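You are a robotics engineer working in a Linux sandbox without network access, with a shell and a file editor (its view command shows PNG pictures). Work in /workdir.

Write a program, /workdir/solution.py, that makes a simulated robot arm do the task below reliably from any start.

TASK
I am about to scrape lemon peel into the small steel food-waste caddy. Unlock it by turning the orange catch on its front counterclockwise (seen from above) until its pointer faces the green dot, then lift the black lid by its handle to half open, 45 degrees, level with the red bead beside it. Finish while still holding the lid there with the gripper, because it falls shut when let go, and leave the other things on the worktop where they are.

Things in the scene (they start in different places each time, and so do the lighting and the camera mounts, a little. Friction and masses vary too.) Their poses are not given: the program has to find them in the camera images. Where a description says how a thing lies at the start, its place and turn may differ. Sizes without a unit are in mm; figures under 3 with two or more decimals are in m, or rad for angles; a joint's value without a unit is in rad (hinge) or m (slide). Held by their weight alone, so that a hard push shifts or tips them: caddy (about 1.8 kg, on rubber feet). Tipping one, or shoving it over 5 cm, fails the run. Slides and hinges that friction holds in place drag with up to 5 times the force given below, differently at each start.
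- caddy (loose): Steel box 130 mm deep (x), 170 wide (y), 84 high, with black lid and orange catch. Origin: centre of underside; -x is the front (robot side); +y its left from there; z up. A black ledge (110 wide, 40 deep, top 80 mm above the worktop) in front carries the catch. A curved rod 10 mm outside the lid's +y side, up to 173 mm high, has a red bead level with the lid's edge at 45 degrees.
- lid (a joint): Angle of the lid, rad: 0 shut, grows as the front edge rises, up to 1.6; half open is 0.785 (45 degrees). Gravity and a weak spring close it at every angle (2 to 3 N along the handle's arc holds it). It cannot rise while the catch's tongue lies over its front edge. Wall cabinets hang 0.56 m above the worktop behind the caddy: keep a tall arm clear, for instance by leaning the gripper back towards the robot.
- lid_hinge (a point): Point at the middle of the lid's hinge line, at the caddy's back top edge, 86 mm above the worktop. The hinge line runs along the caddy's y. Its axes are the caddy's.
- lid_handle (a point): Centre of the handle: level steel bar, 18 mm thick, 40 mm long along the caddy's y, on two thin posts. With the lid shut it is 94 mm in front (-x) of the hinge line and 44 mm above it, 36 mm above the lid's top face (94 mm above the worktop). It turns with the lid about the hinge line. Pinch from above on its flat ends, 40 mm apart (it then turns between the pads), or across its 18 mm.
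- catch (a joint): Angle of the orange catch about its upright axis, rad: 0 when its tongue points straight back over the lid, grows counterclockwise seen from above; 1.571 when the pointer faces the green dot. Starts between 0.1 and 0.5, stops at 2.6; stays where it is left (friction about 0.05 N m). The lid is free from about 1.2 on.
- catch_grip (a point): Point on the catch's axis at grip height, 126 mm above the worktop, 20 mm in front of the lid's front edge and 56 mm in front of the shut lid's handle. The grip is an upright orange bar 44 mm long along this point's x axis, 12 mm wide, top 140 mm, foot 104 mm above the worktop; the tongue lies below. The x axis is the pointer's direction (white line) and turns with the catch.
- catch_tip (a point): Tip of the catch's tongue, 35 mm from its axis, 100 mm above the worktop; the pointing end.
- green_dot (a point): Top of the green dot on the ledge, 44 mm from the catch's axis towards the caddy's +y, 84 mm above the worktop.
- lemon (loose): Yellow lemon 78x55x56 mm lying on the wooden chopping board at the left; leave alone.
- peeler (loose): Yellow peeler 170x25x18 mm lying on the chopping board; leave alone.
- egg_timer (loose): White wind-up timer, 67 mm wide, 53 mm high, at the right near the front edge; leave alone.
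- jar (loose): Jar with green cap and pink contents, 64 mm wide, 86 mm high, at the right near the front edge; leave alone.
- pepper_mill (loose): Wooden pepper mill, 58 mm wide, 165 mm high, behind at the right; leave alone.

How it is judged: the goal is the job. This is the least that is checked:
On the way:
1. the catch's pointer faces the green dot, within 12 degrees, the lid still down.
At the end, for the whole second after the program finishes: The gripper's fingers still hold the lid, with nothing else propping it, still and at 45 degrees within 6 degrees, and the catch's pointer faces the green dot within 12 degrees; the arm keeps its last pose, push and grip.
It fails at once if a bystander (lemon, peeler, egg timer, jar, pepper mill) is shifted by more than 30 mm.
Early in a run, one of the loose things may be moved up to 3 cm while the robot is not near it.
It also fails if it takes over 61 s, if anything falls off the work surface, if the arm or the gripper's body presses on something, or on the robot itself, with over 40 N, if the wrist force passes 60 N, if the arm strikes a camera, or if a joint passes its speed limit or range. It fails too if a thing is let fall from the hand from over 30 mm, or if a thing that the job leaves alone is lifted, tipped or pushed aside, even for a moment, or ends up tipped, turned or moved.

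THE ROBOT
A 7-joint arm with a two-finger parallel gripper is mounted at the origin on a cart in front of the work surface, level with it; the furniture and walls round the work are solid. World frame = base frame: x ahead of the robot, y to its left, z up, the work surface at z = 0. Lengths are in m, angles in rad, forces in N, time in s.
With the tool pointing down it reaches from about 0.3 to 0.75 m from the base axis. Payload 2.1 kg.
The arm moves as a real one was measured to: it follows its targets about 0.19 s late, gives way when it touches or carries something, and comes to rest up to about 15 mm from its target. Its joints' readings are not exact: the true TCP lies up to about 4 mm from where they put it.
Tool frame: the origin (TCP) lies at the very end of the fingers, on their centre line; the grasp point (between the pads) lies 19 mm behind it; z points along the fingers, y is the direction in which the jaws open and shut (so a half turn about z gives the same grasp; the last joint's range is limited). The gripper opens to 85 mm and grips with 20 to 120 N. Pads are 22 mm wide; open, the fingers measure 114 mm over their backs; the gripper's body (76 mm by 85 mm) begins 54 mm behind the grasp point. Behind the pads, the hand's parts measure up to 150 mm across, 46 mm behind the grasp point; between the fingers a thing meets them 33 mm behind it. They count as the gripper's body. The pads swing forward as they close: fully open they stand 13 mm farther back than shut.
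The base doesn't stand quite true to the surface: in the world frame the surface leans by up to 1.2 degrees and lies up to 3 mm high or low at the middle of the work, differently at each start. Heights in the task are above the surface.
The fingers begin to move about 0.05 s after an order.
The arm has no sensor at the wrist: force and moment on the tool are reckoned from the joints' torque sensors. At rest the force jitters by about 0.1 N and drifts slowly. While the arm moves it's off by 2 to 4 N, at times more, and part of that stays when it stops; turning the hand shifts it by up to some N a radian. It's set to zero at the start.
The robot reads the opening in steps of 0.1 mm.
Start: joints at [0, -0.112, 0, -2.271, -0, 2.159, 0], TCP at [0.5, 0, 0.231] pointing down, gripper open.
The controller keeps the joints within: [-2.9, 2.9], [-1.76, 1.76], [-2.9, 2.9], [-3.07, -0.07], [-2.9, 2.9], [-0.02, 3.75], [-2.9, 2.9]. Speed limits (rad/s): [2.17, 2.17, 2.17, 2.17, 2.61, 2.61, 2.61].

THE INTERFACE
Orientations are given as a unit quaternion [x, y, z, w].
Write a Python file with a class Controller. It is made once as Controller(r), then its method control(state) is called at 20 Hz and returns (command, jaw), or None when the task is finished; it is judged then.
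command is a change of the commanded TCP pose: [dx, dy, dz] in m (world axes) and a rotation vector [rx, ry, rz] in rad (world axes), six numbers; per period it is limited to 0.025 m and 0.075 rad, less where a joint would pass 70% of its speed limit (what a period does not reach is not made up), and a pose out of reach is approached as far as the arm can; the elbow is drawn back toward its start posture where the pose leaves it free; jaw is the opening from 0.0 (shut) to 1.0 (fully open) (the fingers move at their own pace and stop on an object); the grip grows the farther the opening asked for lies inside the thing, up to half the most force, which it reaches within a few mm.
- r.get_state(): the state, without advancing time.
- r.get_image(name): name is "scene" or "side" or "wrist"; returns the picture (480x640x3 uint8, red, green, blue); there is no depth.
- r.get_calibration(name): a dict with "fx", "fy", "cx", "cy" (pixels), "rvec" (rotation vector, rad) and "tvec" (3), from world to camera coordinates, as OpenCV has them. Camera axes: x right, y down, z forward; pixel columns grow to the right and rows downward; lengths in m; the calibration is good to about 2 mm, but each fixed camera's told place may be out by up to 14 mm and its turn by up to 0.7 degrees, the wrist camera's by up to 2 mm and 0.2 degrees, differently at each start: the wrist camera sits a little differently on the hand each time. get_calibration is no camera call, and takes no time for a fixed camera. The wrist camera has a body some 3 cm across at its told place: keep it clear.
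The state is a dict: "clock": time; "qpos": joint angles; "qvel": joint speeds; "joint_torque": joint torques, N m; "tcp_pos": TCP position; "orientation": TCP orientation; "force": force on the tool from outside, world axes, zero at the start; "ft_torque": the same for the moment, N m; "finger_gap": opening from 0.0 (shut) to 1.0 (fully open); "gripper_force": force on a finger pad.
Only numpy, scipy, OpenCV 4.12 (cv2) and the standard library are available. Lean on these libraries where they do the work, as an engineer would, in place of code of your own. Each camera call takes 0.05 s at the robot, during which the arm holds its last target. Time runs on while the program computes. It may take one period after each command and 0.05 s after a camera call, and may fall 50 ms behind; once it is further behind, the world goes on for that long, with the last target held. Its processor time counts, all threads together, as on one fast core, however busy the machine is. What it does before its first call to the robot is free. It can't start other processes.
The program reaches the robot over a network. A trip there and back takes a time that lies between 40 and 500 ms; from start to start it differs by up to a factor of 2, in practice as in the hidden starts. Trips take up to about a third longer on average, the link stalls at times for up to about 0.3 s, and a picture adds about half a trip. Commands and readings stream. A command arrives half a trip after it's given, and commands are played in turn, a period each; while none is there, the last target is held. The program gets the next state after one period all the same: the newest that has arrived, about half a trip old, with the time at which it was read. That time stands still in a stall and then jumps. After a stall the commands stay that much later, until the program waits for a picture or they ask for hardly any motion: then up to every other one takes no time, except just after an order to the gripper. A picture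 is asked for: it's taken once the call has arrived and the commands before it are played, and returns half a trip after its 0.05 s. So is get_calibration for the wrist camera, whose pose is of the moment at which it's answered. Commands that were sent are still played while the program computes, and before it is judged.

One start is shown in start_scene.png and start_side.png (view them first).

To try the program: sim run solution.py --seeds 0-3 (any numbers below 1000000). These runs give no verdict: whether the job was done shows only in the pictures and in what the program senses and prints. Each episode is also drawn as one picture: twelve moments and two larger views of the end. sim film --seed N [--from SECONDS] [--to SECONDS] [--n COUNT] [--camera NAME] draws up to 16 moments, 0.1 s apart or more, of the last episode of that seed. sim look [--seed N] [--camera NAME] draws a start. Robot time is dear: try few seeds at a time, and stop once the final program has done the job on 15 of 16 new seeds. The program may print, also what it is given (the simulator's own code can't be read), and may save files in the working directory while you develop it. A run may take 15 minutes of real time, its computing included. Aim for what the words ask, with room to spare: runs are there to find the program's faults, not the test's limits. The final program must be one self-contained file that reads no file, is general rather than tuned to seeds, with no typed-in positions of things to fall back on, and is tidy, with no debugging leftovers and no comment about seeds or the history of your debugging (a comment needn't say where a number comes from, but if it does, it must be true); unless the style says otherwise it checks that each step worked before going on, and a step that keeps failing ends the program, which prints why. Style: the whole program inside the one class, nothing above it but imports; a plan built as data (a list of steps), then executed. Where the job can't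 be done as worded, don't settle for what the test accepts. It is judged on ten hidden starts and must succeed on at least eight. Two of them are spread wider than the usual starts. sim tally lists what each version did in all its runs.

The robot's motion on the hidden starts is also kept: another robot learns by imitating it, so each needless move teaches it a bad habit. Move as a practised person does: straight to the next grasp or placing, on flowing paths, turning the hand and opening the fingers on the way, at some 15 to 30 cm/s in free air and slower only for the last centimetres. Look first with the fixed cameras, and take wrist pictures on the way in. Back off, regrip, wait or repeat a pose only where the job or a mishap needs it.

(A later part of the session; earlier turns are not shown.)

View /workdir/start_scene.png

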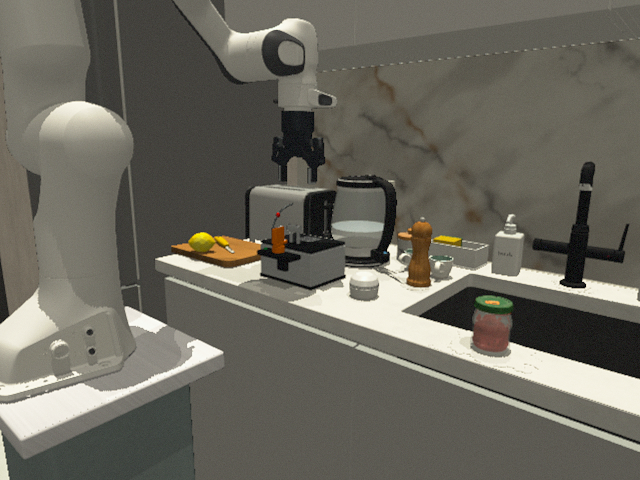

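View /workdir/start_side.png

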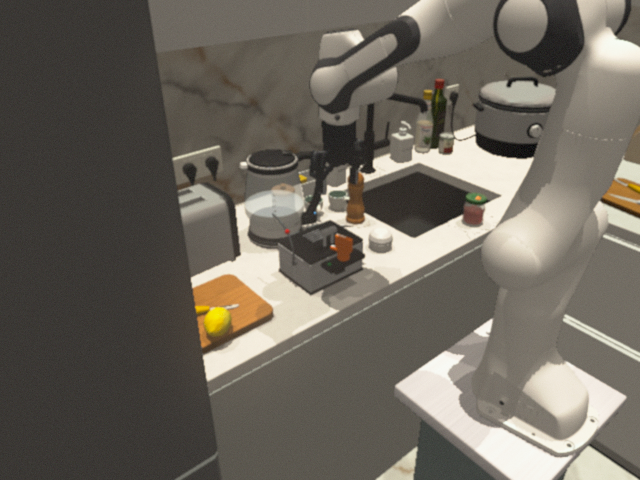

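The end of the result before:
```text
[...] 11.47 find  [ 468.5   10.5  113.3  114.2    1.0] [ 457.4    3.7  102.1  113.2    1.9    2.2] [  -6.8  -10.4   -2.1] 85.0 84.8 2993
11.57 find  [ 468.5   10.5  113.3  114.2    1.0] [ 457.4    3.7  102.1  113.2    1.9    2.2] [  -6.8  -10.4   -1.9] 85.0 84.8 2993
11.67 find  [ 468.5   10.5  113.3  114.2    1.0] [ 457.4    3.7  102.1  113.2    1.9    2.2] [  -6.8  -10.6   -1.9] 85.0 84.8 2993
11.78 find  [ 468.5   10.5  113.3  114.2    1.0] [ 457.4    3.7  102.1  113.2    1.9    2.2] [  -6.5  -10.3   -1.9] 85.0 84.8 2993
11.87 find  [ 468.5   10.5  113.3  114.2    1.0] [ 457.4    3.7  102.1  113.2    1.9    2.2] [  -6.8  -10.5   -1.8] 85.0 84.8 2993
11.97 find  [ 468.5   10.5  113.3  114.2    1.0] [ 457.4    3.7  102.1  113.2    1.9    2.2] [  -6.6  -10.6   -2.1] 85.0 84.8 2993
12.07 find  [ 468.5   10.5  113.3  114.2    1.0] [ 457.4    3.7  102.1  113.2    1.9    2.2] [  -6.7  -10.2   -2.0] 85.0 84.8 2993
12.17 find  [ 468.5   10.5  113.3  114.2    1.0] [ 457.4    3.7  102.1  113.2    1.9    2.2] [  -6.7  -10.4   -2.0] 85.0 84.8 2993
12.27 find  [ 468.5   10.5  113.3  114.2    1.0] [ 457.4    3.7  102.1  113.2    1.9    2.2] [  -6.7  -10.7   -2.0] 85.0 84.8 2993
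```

```bash
cd /workdir; cat > dev/var.py <<'E'


_B=Controller
class Controller(_B):
    def __init__(s,r):
        super().__init__(r)
        c=s.plan[1]['args'][0]; c.update(VAR); s.c=c
        s.plan=s.plan[:3]+[dict(name='t',do=s.test,args=(),back_to='t')]
    def holds(s,p): return abs(s.gap()-p['width'])<0.004 and (s.state['gripper_force']>5 or p['squeeze']<0.001)
    def test(s):
        print(VAR,'gap',s.gap(),'F',s.state['gripper_force'])
        for a in (1.57,0.2,1.57):
            d=np.r_[0,0,0,s.caddy[5]+a-s.target[3],0]; F=[]
            for c in itertools.chain(s.glide([(0,d,.2)]),s.wait(lambda:False,.3)):
                yield c
                F.append(round(s.state['gripper_force']))
                if F[-1]>300: print('JAM',F,s.hand()); return
            print(F,s.state['force'].round(1),s.gap())
E
i=0; for v in "dict(lean=0.10)" "dict(squeeze=0.0006)" "dict(squeeze=-0.0005)" "dict(depth=0.003)"; do i=$((i+1)); (cat solution.py; echo; echo "VAR=$v"; cat dev/var.py) > dev/v$i.py; sim run dev/v$i.py --seeds 0; done
```

```text
seed 0: ran (4.97 s)
  peaks (forces smoothed over 0.04 s; joint_speed as a share of its limit): {'wrist_N': 9.37, 'joint_speed': 0.55}
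  printed:
    {'lean': 0.1} gap 0.012135889929742388 F 5.576788634061813
    JAM [42, 42, 42, 42, 42, 42, 42, 42, 42, 2265] [0.46249744 0.00867766 0.11070275 0.74514747 0.10596403]
    Done: the catch faces the dot and the lid is held half open.
seed 0 drawn, picture: /workdir/pics/film_11_0.png
1 run
seed 0: ran (4.97 s)
  peaks (forces smoothed over 0.04 s; joint_speed as a share of its limit): {'wrist_N': 8.6, 'joint_speed': 0.52}
  printed:
    {'squeeze': 0.0006} gap 0.011999531615925058 F 1.9595714192837477
    JAM [16, 16, 16, 16, 16, 16, 16, 16, 16, 16, 2178] [0.46246927 0.00801878 0.11141673 0.80475992 0.0010408 ]
    Done: the catch faces the dot and the lid is held half open.
seed 0 drawn, picture: /workdir/pics/film_12_0.png
1 run
seed 0: ran (4.97 s)
  peaks (forces smoothed over 0.04 s; joint_speed as a share of its limit): {'wrist_N': 10.03, 'joint_speed': 0.51}
  printed:
    {'squeeze': -0.0005} gap 0.012954039812646369 F 2.6427850127220154
    JAM [0, 0, 0, 0, 0, 0, 2, 2, 2, 2, 2157] [4.62419135e-01 8.47290729e-03 1.11526374e-01 8.05652350e-01
     5.86301216e-04]
    Done: the catch faces the dot and the lid is held half open.
seed 0 drawn, picture: /workdir/pics/film_13_0.png
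1 run
seed 0: ran (4.97 s)
  peaks (forces smoothed over 0.04 s; joint_speed as a share of its limit): {'wrist_N': 15.46, 'joint_speed': 0.56}
  printed:
    {'depth': 0.003} gap 0.011590456674473067 F 14.85425278544426
    JAM [33, 32, 33, 33, 33, 33, 33, 33, 32, 32, 32, 1195] [0.46189884 0.00807672 0.12640778 0.86294932 0.00097671]
    Done: the catch faces the dot and the lid is held half open.
seed 0 drawn, picture: /workdir/pics/film_14_0.png
1 run
```

```bash
cd /workdir; sim film --seed 0 --from 3.3 --to 4.0 --n 8 --camera wrist
```

View /workdir/pics/film_13_0.png

View /workdir/pics/part_1_0.png

```text
picture: /workdir/pics/part_2_0.png
```

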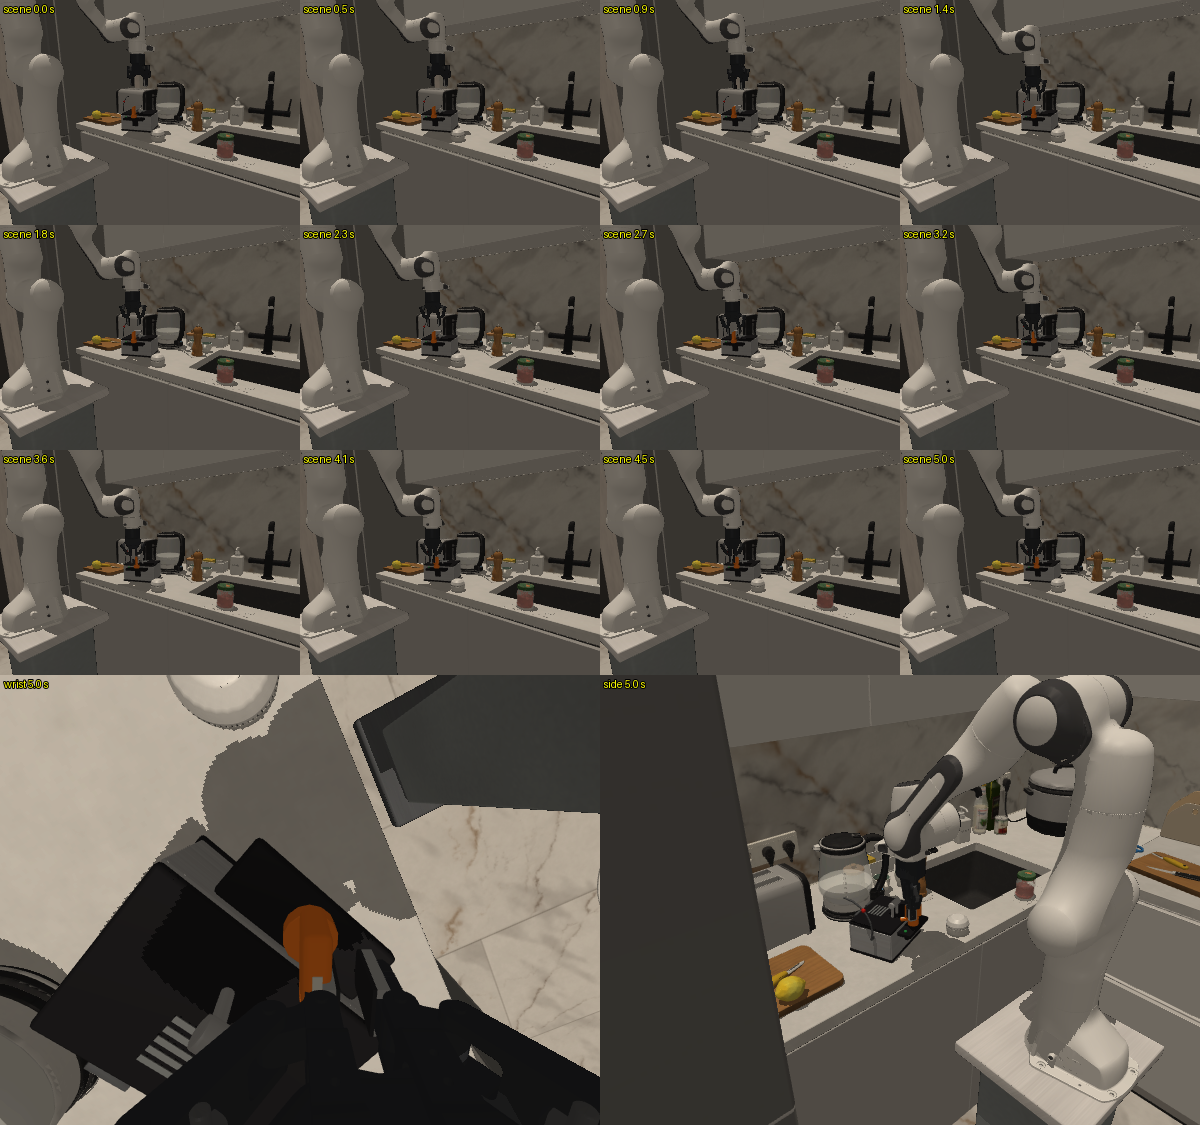

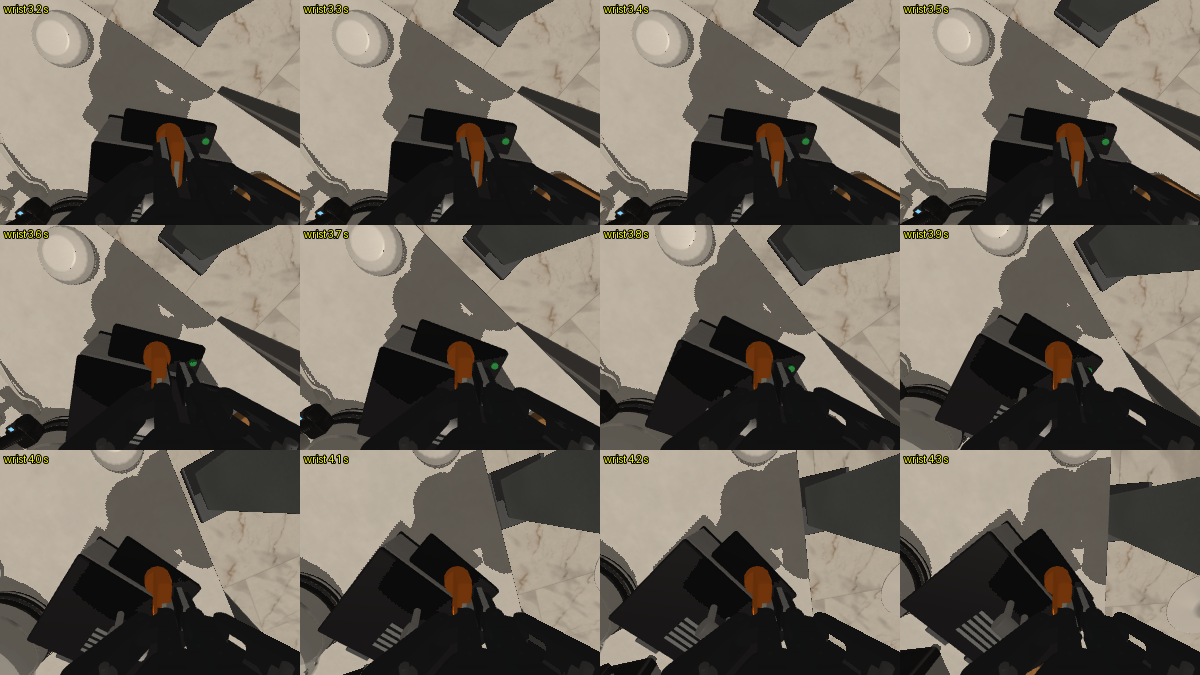

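```bash
cd /workdir; cat > dev/watch.py <<'E'


import pickle as _pk, time as _tm
_B=Controller
class Controller(_B):
    def control(s,st):
        s.state=st; r=s.r
        d={'state':st}
        for n in ('wrist','scene','side'): d[n]=r.get_image(n); d[n+'_cal']=r.get_calibration(n)
        _pk.dump(d,open('/workdir/data/start_%d.pkl'%_tm.time_ns(),'wb'))
        s.look(); a=s.caddy.copy(); t0=0
        while t0<9:
            im=r.get_image('wrist'); t=r.get_state()['clock']
            n=(cv2.blur(cv2.absdiff(im,d['wrist']).max(2),(3,3))>40).sum()
            if n>300:
                s.look(); print('change between %.2f and %.2f'%(t0,t),n,'caddy',a.round(3),'moved',((s.caddy-a)[[0,1,5,6]]*1e3).round(1)); return None
            t0=t
        n=(cv2.blur(cv2.absdiff(r.get_image('scene'),d['scene']).max(2),(3,3))>40).sum()
        print('no change; scene diff',n,a.round(3)); return None
E
cat solution.py dev/watch.py > dev/w.py; sim run dev/w.py --seeds 0-11 | grep -v -e peaks -e printed -e drawn
```

```text
seed 0: ran (10.47 s, 0.28 s of it while the program computed)
    no change; scene diff 0 [0.462 0.008 0.002 0.001 0.002 0.392 0.17 ]
seed 1: ran (10.53 s, 0.25 s of it while the program computed)
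    no change; scene diff 0 [ 0.461  0.041  0.001 -0.008  0.025  0.108  0.424]
seed 2: ran (10.55 s, 0.25 s of it while the program computed)
    no change; scene diff 0 [ 0.472  0.004 -0.001  0.001  0.005  0.171  0.331]
seed 3: ran (10.51 s, 0.12 s of it while the program computed)
    no change; scene diff 0 [ 0.439  0.061 -0.004 -0.    -0.006 -0.149  0.458]
seed 4: ran (10.49 s)
    no change; scene diff 0 [ 0.479  0.051  0.001 -0.008  0.02   0.23   0.146]
seed 5: ran (10.57 s)
    no change; scene diff 0 [ 0.465  0.082 -0.002  0.009  0.009 -0.377  0.137]
seed 6: ran (10.49 s, 0.17 s of it while the program computed)
    no change; scene diff 0 [ 0.431  0.063  0.005 -0.004  0.025  0.089  0.498]
seed 7: ran (10.52 s, 0.08 s of it while the program computed)
    no change; scene diff 0 [ 0.443 -0.041 -0.     0.009 -0.001  0.022  0.188]
seed 8: ran (10.49 s, 0.11 s of it while the program computed)
    no change; scene diff 0 [ 0.418  0.081 -0.001 -0.004  0.002 -0.199  0.397]
seed 9: ran (10.52 s, 0.05 s of it while the program computed)
    no change; scene diff 0 [ 0.415  0.056  0.001 -0.015  0.025 -0.156  0.14 ]
seed 10: ran (10.5 s, 0.08 s of it while the program computed)
    no change; scene diff 0 [ 0.452  0.02   0.001 -0.011  0.015 -0.549  0.14 ]
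seed 11: ran (10.46 s, 0.13 s of it while the program computed)
    no change; scene diff 0 [ 0.479 -0.054 -0.004 -0.011  0.    -0.075  0.171]
12 run
```

```bash
cd /workdir; cat > dev/watch.py <<'E'


_B=Controller
class Controller(_B):
    n=0
    def control(s,st):
        s.state=st; r=s.r
        if s.n==0:
            s.ref=r.get_image('wrist'); s.sc=r.get_image('scene'); s.look(); s.a=s.caddy.copy()
        elif s.n%5==0:
            im=r.get_image('wrist'); t=r.get_state()['clock']
            n=(cv2.blur(cv2.absdiff(im,s.ref).max(2),(3,3))>40).sum()
            if n>300:
                s.look(); print('change by command',s.n,'t %.2f'%t,n,'caddy',s.a.round(3),'moved',((s.caddy-s.a)[[0,1,5,6]]*1e3).round(1)); return None
            if s.n>=160:
                print('no change; scene diff',(cv2.blur(cv2.absdiff(r.get_image('scene'),s.sc).max(2),(3,3))>40).sum(),s.a.round(3)); return None
        s.n+=1
        return np.zeros(6),1.0
E
cat solution.py dev/watch.py > dev/w.py; sim run dev/w.py --seeds 0-11 | grep -v -e peaks -e printed -e drawn
```

```text
seed 0: ran (14.87 s, 0.07 s of it while the program computed)
    no change; scene diff 0 [0.462 0.008 0.002 0.001 0.002 0.392 0.17 ]
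seed 1: ran (14.01 s, 0.08 s of it while the program computed)
    no change; scene diff 0 [ 0.461  0.041  0.001 -0.007  0.025  0.108  0.428]
seed 2: ran (14.72 s, 0.08 s of it while the program computed)
    no change; scene diff 0 [ 0.472  0.004 -0.001  0.001  0.005  0.171  0.333]
seed 3: ran (13.87 s, 0.08 s of it while the program computed)
    no change; scene diff 0 [ 0.439  0.061 -0.004 -0.001 -0.005 -0.149  0.46 ]
seed 4: ran (13.88 s)
    no change; scene diff 0 [ 0.479  0.051  0.001 -0.008  0.021  0.231  0.146]
seed 5: ran (14.42 s)
    no change; scene diff 0 [ 0.465  0.082 -0.002  0.009  0.007 -0.377  0.135]
seed 6: ran (14.07 s, 0.07 s of it while the program computed)
    no change; scene diff 0 [ 0.431  0.063  0.005 -0.004  0.024  0.089  0.497]
seed 7: ran (14.44 s, 0.05 s of it while the program computed)
    no change; scene diff 0 [ 0.443 -0.041 -0.     0.008 -0.001  0.022  0.188]
seed 8: ran (14.9 s, 0.13 s of it while the program computed)
    no change; scene diff 0 [ 0.418  0.081 -0.001 -0.004  0.001 -0.199  0.398]
seed 9: ran (13.87 s, 0.07 s of it while the program computed)
    no change; scene diff 0 [ 0.415  0.056  0.001 -0.015  0.025 -0.156  0.139]
seed 10: ran (14.14 s)
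    no change; scene diff 0 [ 0.452  0.02   0.001 -0.011  0.015 -0.549  0.14 ]
seed 11: ran (13.92 s, 0.07 s of it while the program computed)
    no change; scene diff 0 [ 0.479 -0.054 -0.004 -0.011  0.    -0.075  0.172]
12 run
```

```bash
cd /workdir; cat > dev/watch.py <<'E'


_B=Controller
class Controller(_B):
    def __init__(s,r):
        super().__init__(r); s.n=0; s.t0=None
        s.plan=s.plan[:2]+[dict(name='t',do=s.test,args=(),back_to='t')]
    def control(s,st):
        s.n+=1
        if s.t0 is None and np.linalg.norm(st['tcp_pos']-[.4997,0,.2296])>.002: s.t0=st['clock']
        return super().control(st)
    def look(s):
        ok=super().look(); print('look %.2f'%s.state['clock'],ok,s.caddy.round(3)); return ok
    def test(s):
        r=s.r; a=s.caddy.copy(); ref=r.get_image('wrist'); t=0
        while t<9:
            yield s.command(s.target)
            im=r.get_image('wrist'); t1=t; t=r.get_state()['clock']
            n=(cv2.blur(cv2.absdiff(im,ref).max(2),(5,5))>60).sum(); ref=im
            if n>300:
                s.look(); print('CHANGE cmd',s.n,'since motion %.2f-%.2f'%(t1-s.t0,t-s.t0),'t0 %.2f'%s.t0,n,'moved',((s.caddy-a)[[0,1,5,6]]*1e3).round(1)); return
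        print('no change')
E
cat solution.py dev/watch.py > dev/w.py; sim run dev/w.py --seeds 0-11 | grep -v -e peaks -e printed -e drawn -e Done
```

```text
seed 0: ran (5.34 s)
    look 0.51 True [0.462 0.008 0.002 0.001 0.002 0.392 0.17 ]
    look 1.90 True [0.462 0.01  0.003 0.002 0.009 0.397 0.192]
    look 4.02 True [ 0.465 -0.007  0.002  0.002  0.013  0.395  0.177]
    CHANGE cmd 33 since motion 2.76-2.97 t0 0.85 15379 moved [  2.4 -17.1  -1.7 -14.4]
seed 1: ran (4.52 s, 0.25 s of it while the program computed)
    look 0.45 True [ 0.461  0.041  0.001 -0.007  0.025  0.108  0.428]
    look 1.77 True [ 0.463  0.044  0.001 -0.007  0.03   0.113  0.43 ]
    look 3.14 True [ 0.485  0.034  0.001 -0.004  0.041  0.111  0.363]
    CHANGE cmd 28 since motion 1.92-2.11 t0 0.87 17704 moved [ 22.3  -9.4  -1.8 -67. ]
seed 2: ran (10.37 s, 0.07 s of it while the program computed)
    look 0.55 True [ 0.472  0.004 -0.001  0.001  0.005  0.171  0.333]
    look 1.87 True [ 0.472  0.006 -0.002  0.007  0.005  0.178  0.345]
    no change
seed 3: ran (3.79 s, 0.28 s of it while the program computed)
    look 0.37 True [ 0.439  0.061 -0.004 -0.001 -0.005 -0.149  0.46 ]
    look 1.68 True [ 0.442  0.064 -0.003  0.    -0.012 -0.143  0.46 ]
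    look 2.42 True [ 0.461  0.056 -0.003 -0.002 -0.    -0.147  0.452]
    CHANGE cmd 24 since motion 1.27-1.45 t0 0.81 13967 moved [19.3 -7.9 -3.6 -8.5]
seed 4: ran (4.61 s, 0.07 s of it while the program computed)
    look 0.38 True [ 0.479  0.051  0.001 -0.008  0.021  0.231  0.146]
    look 1.60 True [ 0.48   0.053  0.001 -0.002  0.019  0.235  0.143]
    look 3.22 True [ 0.5    0.045  0.001 -0.002  0.001  0.234  0.137]
    CHANGE cmd 29 since motion 2.15-2.32 t0 0.73 13518 moved [19.6 -7.9 -1.2 -6.5]
seed 5: ran (6.01 s, 0.17 s of it while the program computed)
    look 0.64 True [ 0.465  0.082 -0.002  0.009  0.007 -0.377  0.135]
    look 1.96 True [ 0.466  0.084 -0.001  0.009  0.026 -0.376  0.125]
    look 4.68 True [ 0.441  0.095 -0.001  0.011  0.012 -0.375  0.121]
    CHANGE cmd 35 since motion 3.26-3.43 t0 1.07 16827 moved [-25.4  10.9   0.8  -4.4]
seed 6: ran (5.06 s, 0.25 s of it while the program computed)
    look 0.42 True [ 0.431  0.063  0.005 -0.004  0.024  0.089  0.497]
    look 2.08 True [0.433 0.066 0.006 0.01  0.011 0.096 0.495]
    look 3.65 True [ 0.456  0.063  0.005 -0.006  0.027  0.09   0.499]
    CHANGE cmd 33 since motion 2.49-2.67 t0 0.82 17005 moved [22.8 -3.3 -6.3  3.6]
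seed 7: ran (5.0 s, 0.11 s of it while the program computed)
    look 0.41 True [ 0.443 -0.041 -0.     0.008 -0.001  0.022  0.188]
    look 1.83 True [ 0.442 -0.038 -0.001  0.011  0.001  0.027  0.186]
    look 3.62 True [ 0.428 -0.046 -0.001  0.012  0.002  0.024  0.192]
    CHANGE cmd 30 since motion 2.44-2.62 t0 0.81 11011 moved [-13.8  -7.6  -2.6   5.6]
seed 8: ran (10.43 s, 0.12 s of it while the program computed)
    look 0.46 True [ 0.418  0.081 -0.001 -0.004  0.001 -0.199  0.398]
    look 1.93 True [ 0.434  0.087  0.001 -0.007  0.023 -0.192  0.396]
    no change
seed 9: ran (10.36 s, 0.14 s of it while the program computed)
    look 0.38 True [ 0.415  0.056  0.001 -0.015  0.025 -0.156  0.139]
    look 1.73 True [ 0.436  0.067  0.    -0.014  0.02  -0.155  0.134]
    no change
seed 10: ran (5.43 s, 0.26 s of it while the program computed)
    look 0.37 True [ 0.452  0.02   0.001 -0.011  0.015 -0.549  0.14 ]
    look 1.80 True [ 0.451  0.023  0.001 -0.011  0.035 -0.548  0.151]
    look 4.01 True [ 0.461  0.002  0.001 -0.006  0.001 -0.544  0.141]
    CHANGE cmd 33 since motion 2.89-3.07 t0 0.78 17518 moved [  9.6 -20.7   3.5  -9.8]
seed 11: ran (5.04 s, 0.08 s of it while the program computed)
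    look 0.38 True [ 0.479 -0.054 -0.004 -0.011  0.    -0.075  0.172]
    look 1.55 True [ 0.479 -0.053 -0.005 -0.009  0.001 -0.069  0.17 ]
    look 3.72 True [ 0.468 -0.028 -0.005 -0.01   0.011 -0.072  0.163]
    CHANGE cmd 30 since motion 2.55-2.74 t0 0.82 29742 moved [-10.5  25.4  -3.1  -7. ]
12 run
```

```bash
cd /workdir; cat > dev/fr.py <<'E'
import pickle,glob,numpy as np
from scipy.spatial.transform import Rotation as Rot
np.set_printoptions(precision=1,suppress=True,linewidth=200,formatter={'float':'{:6.1f}'.format})
L=[(0,0,.333),(0,-1,0),(0,1,.316),(.0825,1,0),(-.0825,-1,.384),(0,1,0),(.088,1,0)]
def jac(q,tcp):
    R=np.eye(3);p=np.zeros(3);J=[]
    for (a,tw,d),t in zip(L,q):
        p=p+R[:,0]*a; R=R@Rot.from_euler('XZ',[tw*np.pi/2,t]).as_matrix(); p=p+R[:,2]*d
        J.append(np.r_[np.cross(R[:,2],tcp-p),R[:,2]])
    return np.array(J).T,p,R
log,_=pickle.load(open(sorted(glob.glob('data/arm_*'))[0],'rb'))
J,p,R=jac(log[0]['qpos'],log[0]['tcp_pos']);print(R.T@(log[0]['tcp_pos']-p)*1e3)
prev=log[0]
for i in range(1,len(log)-1):
    l=log[i]
    if l['clock']>12: break
    if np.allclose(l['cp'],log[i-1]['cp']) and np.allclose(l['cq'],log[i-1]['cq']) and not (np.allclose(l['cp'],log[i+1]['cp'],atol=1e-9,rtol=0) and np.allclose(l['cq'],log[i+1]['cq'],atol=1e-9,rtol=0)) and np.abs(l['qvel']).max()<.02:
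        e=np.r_[l['tcp_pos']-l['cp']-[0,0,-.0000],(Rot.from_quat(l['orientation'])*Rot.from_quat(l['cq']).inv()).as_rotvec()]
        J=jac(l['qpos'],l['tcp_pos'])[0]
        print('%.1f'%l['clock'],'dq',(l['qpos']-prev['qpos'])*1e3,'e',np.linalg.pinv(J)@e*1e3);prev=l
for t in (14.1,15.9,18.2):
    l=min(log,key=lambda l:abs(l['clock']-t))
    e=np.r_[l['tcp_pos']-l['cp'],(Rot.from_quat(l['orientation'])*Rot.from_quat(l['cq']).inv()).as_rotvec()];J=jac(l['qpos'],l['tcp_pos'])[0]
    print('%.1f'%l['clock'],'dq',(l['qpos']-prev['qpos'])*1e3,'e',np.linalg.pinv(J)@e*1e3);prev=l
l=log[0];e=np.r_[l['tcp_pos']-l['cp'],(Rot.from_quat(l['orientation'])*Rot.from_quat(l['cq']).inv()).as_rotvec()];J=jac(l['qpos'],l['tcp_pos'])[0];print(np.linalg.pinv(J)@e*1e3);print(J*100)
E
python3 dev/fr.py
```

```text
[   0.0   -0.0  280.4]
1.9 dq [  41.0   -3.7   -0.0 -183.8   -0.0  161.3 -444.1] e [  -1.9   25.4   -0.5   19.9    0.1  -16.9   12.3]
4.0 dq [   0.0 -132.6    0.0   79.2    0.0 -179.4   -0.2] e [  -2.5    6.6    0.1   -6.8   -0.0   23.5   12.3]
5.8 dq [  -0.0   82.9   -0.0  -70.1    0.0  123.9   -0.0] e [  -2.2    9.5   -0.3    7.1    0.1  -16.7   12.1]
8.4 dq [  66.3   -0.0  -63.8   -0.0   -0.1    0.1 -1291.8] e [   0.5    9.8   -1.0    6.9   14.0  -16.4    9.7]
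9.2 dq [  -0.0    0.0    6.1    0.0    0.0    0.9   -0.4] e [   0.6    0.5   -1.2   -3.0   11.9  -14.7    4.8]
9.9 dq [  -4.5    0.4   11.0    1.9    0.0    1.1   -0.0] e [   0.8   -8.5   -0.9  -11.1    9.0  -12.9    0.9]
10.8 dq [  -4.9    9.9   10.3   10.1   -0.0    0.0    0.0] e [   0.5   -7.9   -1.1  -11.1    6.4  -12.0   -3.2]
11.6 dq [  -2.6    9.3    7.7   10.0    0.0   -0.0   -0.0] e [   0.3   -7.8   -1.6  -11.4    4.5  -11.0   -7.7]
14.1 dq [ -98.1   -1.9   79.1 -153.8  154.4  408.8 1302.3] e [  14.4   36.7  -23.0   45.6    4.3  -61.5 -161.3]
15.9 dq [  13.1  -58.5  -15.9   -0.1   -1.1  -27.2   10.4] e [  25.7   30.7  -33.3   23.5   23.2  -14.9 -169.9]
18.2 dq [  20.7   73.8  -13.1  228.7  -35.6 -148.3   47.1] e [  13.8    8.9  -20.4    5.3   35.1  -14.1 -176.3]
[  -0.1    3.4    0.0    1.2    0.0   -1.3    1.0]
[[  -0.0  -10.3   -0.0   42.6   -0.0   28.1    0.0]
 [  50.0    0.0   48.6    0.0   18.4    0.0   -0.0]
 [   0.0  -50.0   -0.0   45.2   -0.0    8.7   -0.0]
 [   0.0    0.0  -10.8    0.0   83.0    0.0   -0.4]
 [   0.0  100.0    0.0 -100.0    0.0 -100.0   -0.0]
 [ 100.0    0.0   99.4    0.0  -55.8    0.0 -100.0]]
```

```bash
cd /workdir; cat >> dev/fr.py <<'E'
print('----')
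from scipy.optimize import least_squares
# planar joints: torque K e at rest
rows=[]
for t in (1.9,4.0,5.8,9.9,10.8,11.6):
    l=min(log,key=lambda l:abs(l['clock']-t));e=np.r_[l['tcp_pos']-l['cp'],(Rot.from_quat(l['orientation'])*Rot.from_quat(l['cq']).inv()).as_rotvec()];J=jac(l['qpos'],l['tcp_pos'])[0];rows.append((t,J,e))
for kx in (0,400,750):
  print(kx)
  for t,J,e in rows:
    K=np.diag([40,30,50,25,35,25,10.])+J.T@np.diag([kx]*3+[15*(kx>0)]*3)@J
    print(t,K@np.linalg.pinv(J)@e*100)
E
python3 dev/fr.py | sed -n '/----/,$p'
```

```text
----
0
1.9 [  -7.7   76.1   -2.6   49.8    0.2  -42.3   12.4]
4.0 [ -10.1   19.3    0.7  -16.5   -0.1   57.8   12.3]
5.8 [  -8.8   28.5   -1.3   17.7    0.2  -41.6   12.5]
9.9 [   3.6  -25.5   -4.0  -27.7   31.9  -32.3    0.8]
10.8 [   0.7  -26.1   -7.7  -30.3   21.8  -29.8   -3.7]
11.6 [   1.0  -23.1   -8.1  -28.3   15.4  -27.8   -8.0]
400
1.9 [ -50.4  193.5  -44.2  -49.0    9.2  -83.2   34.6]
4.0 [ -52.6   66.0  -39.6  -21.2    3.4   94.0   34.3]
5.8 [ -51.7  122.7  -42.6 -109.1    7.7 -110.3   35.0]
9.9 [  24.0   76.1   12.1 -227.1   57.0 -147.8   10.5]
10.8 [   7.4   81.7   -3.2 -236.8   32.5 -147.8   -1.2]
11.6 [  10.0   82.1   -0.6 -225.7   17.1 -139.8  -13.8]
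750
1.9 [ -68.2  267.0  -61.2 -106.0    3.5  -89.6   34.6]
4.0 [ -70.5  120.0  -56.2  -38.6   -3.9  112.5   34.3]
5.8 [ -69.5  180.1  -59.2 -194.9    1.5 -145.3   35.0]
9.9 [  50.4  145.1   36.3 -381.3   65.9 -228.5   10.5]
10.8 [  15.4  156.1    3.9 -397.4   35.2 -231.0   -1.2]
11.6 [  12.7  155.1    1.7 -379.2   17.9 -218.5  -13.8]
```

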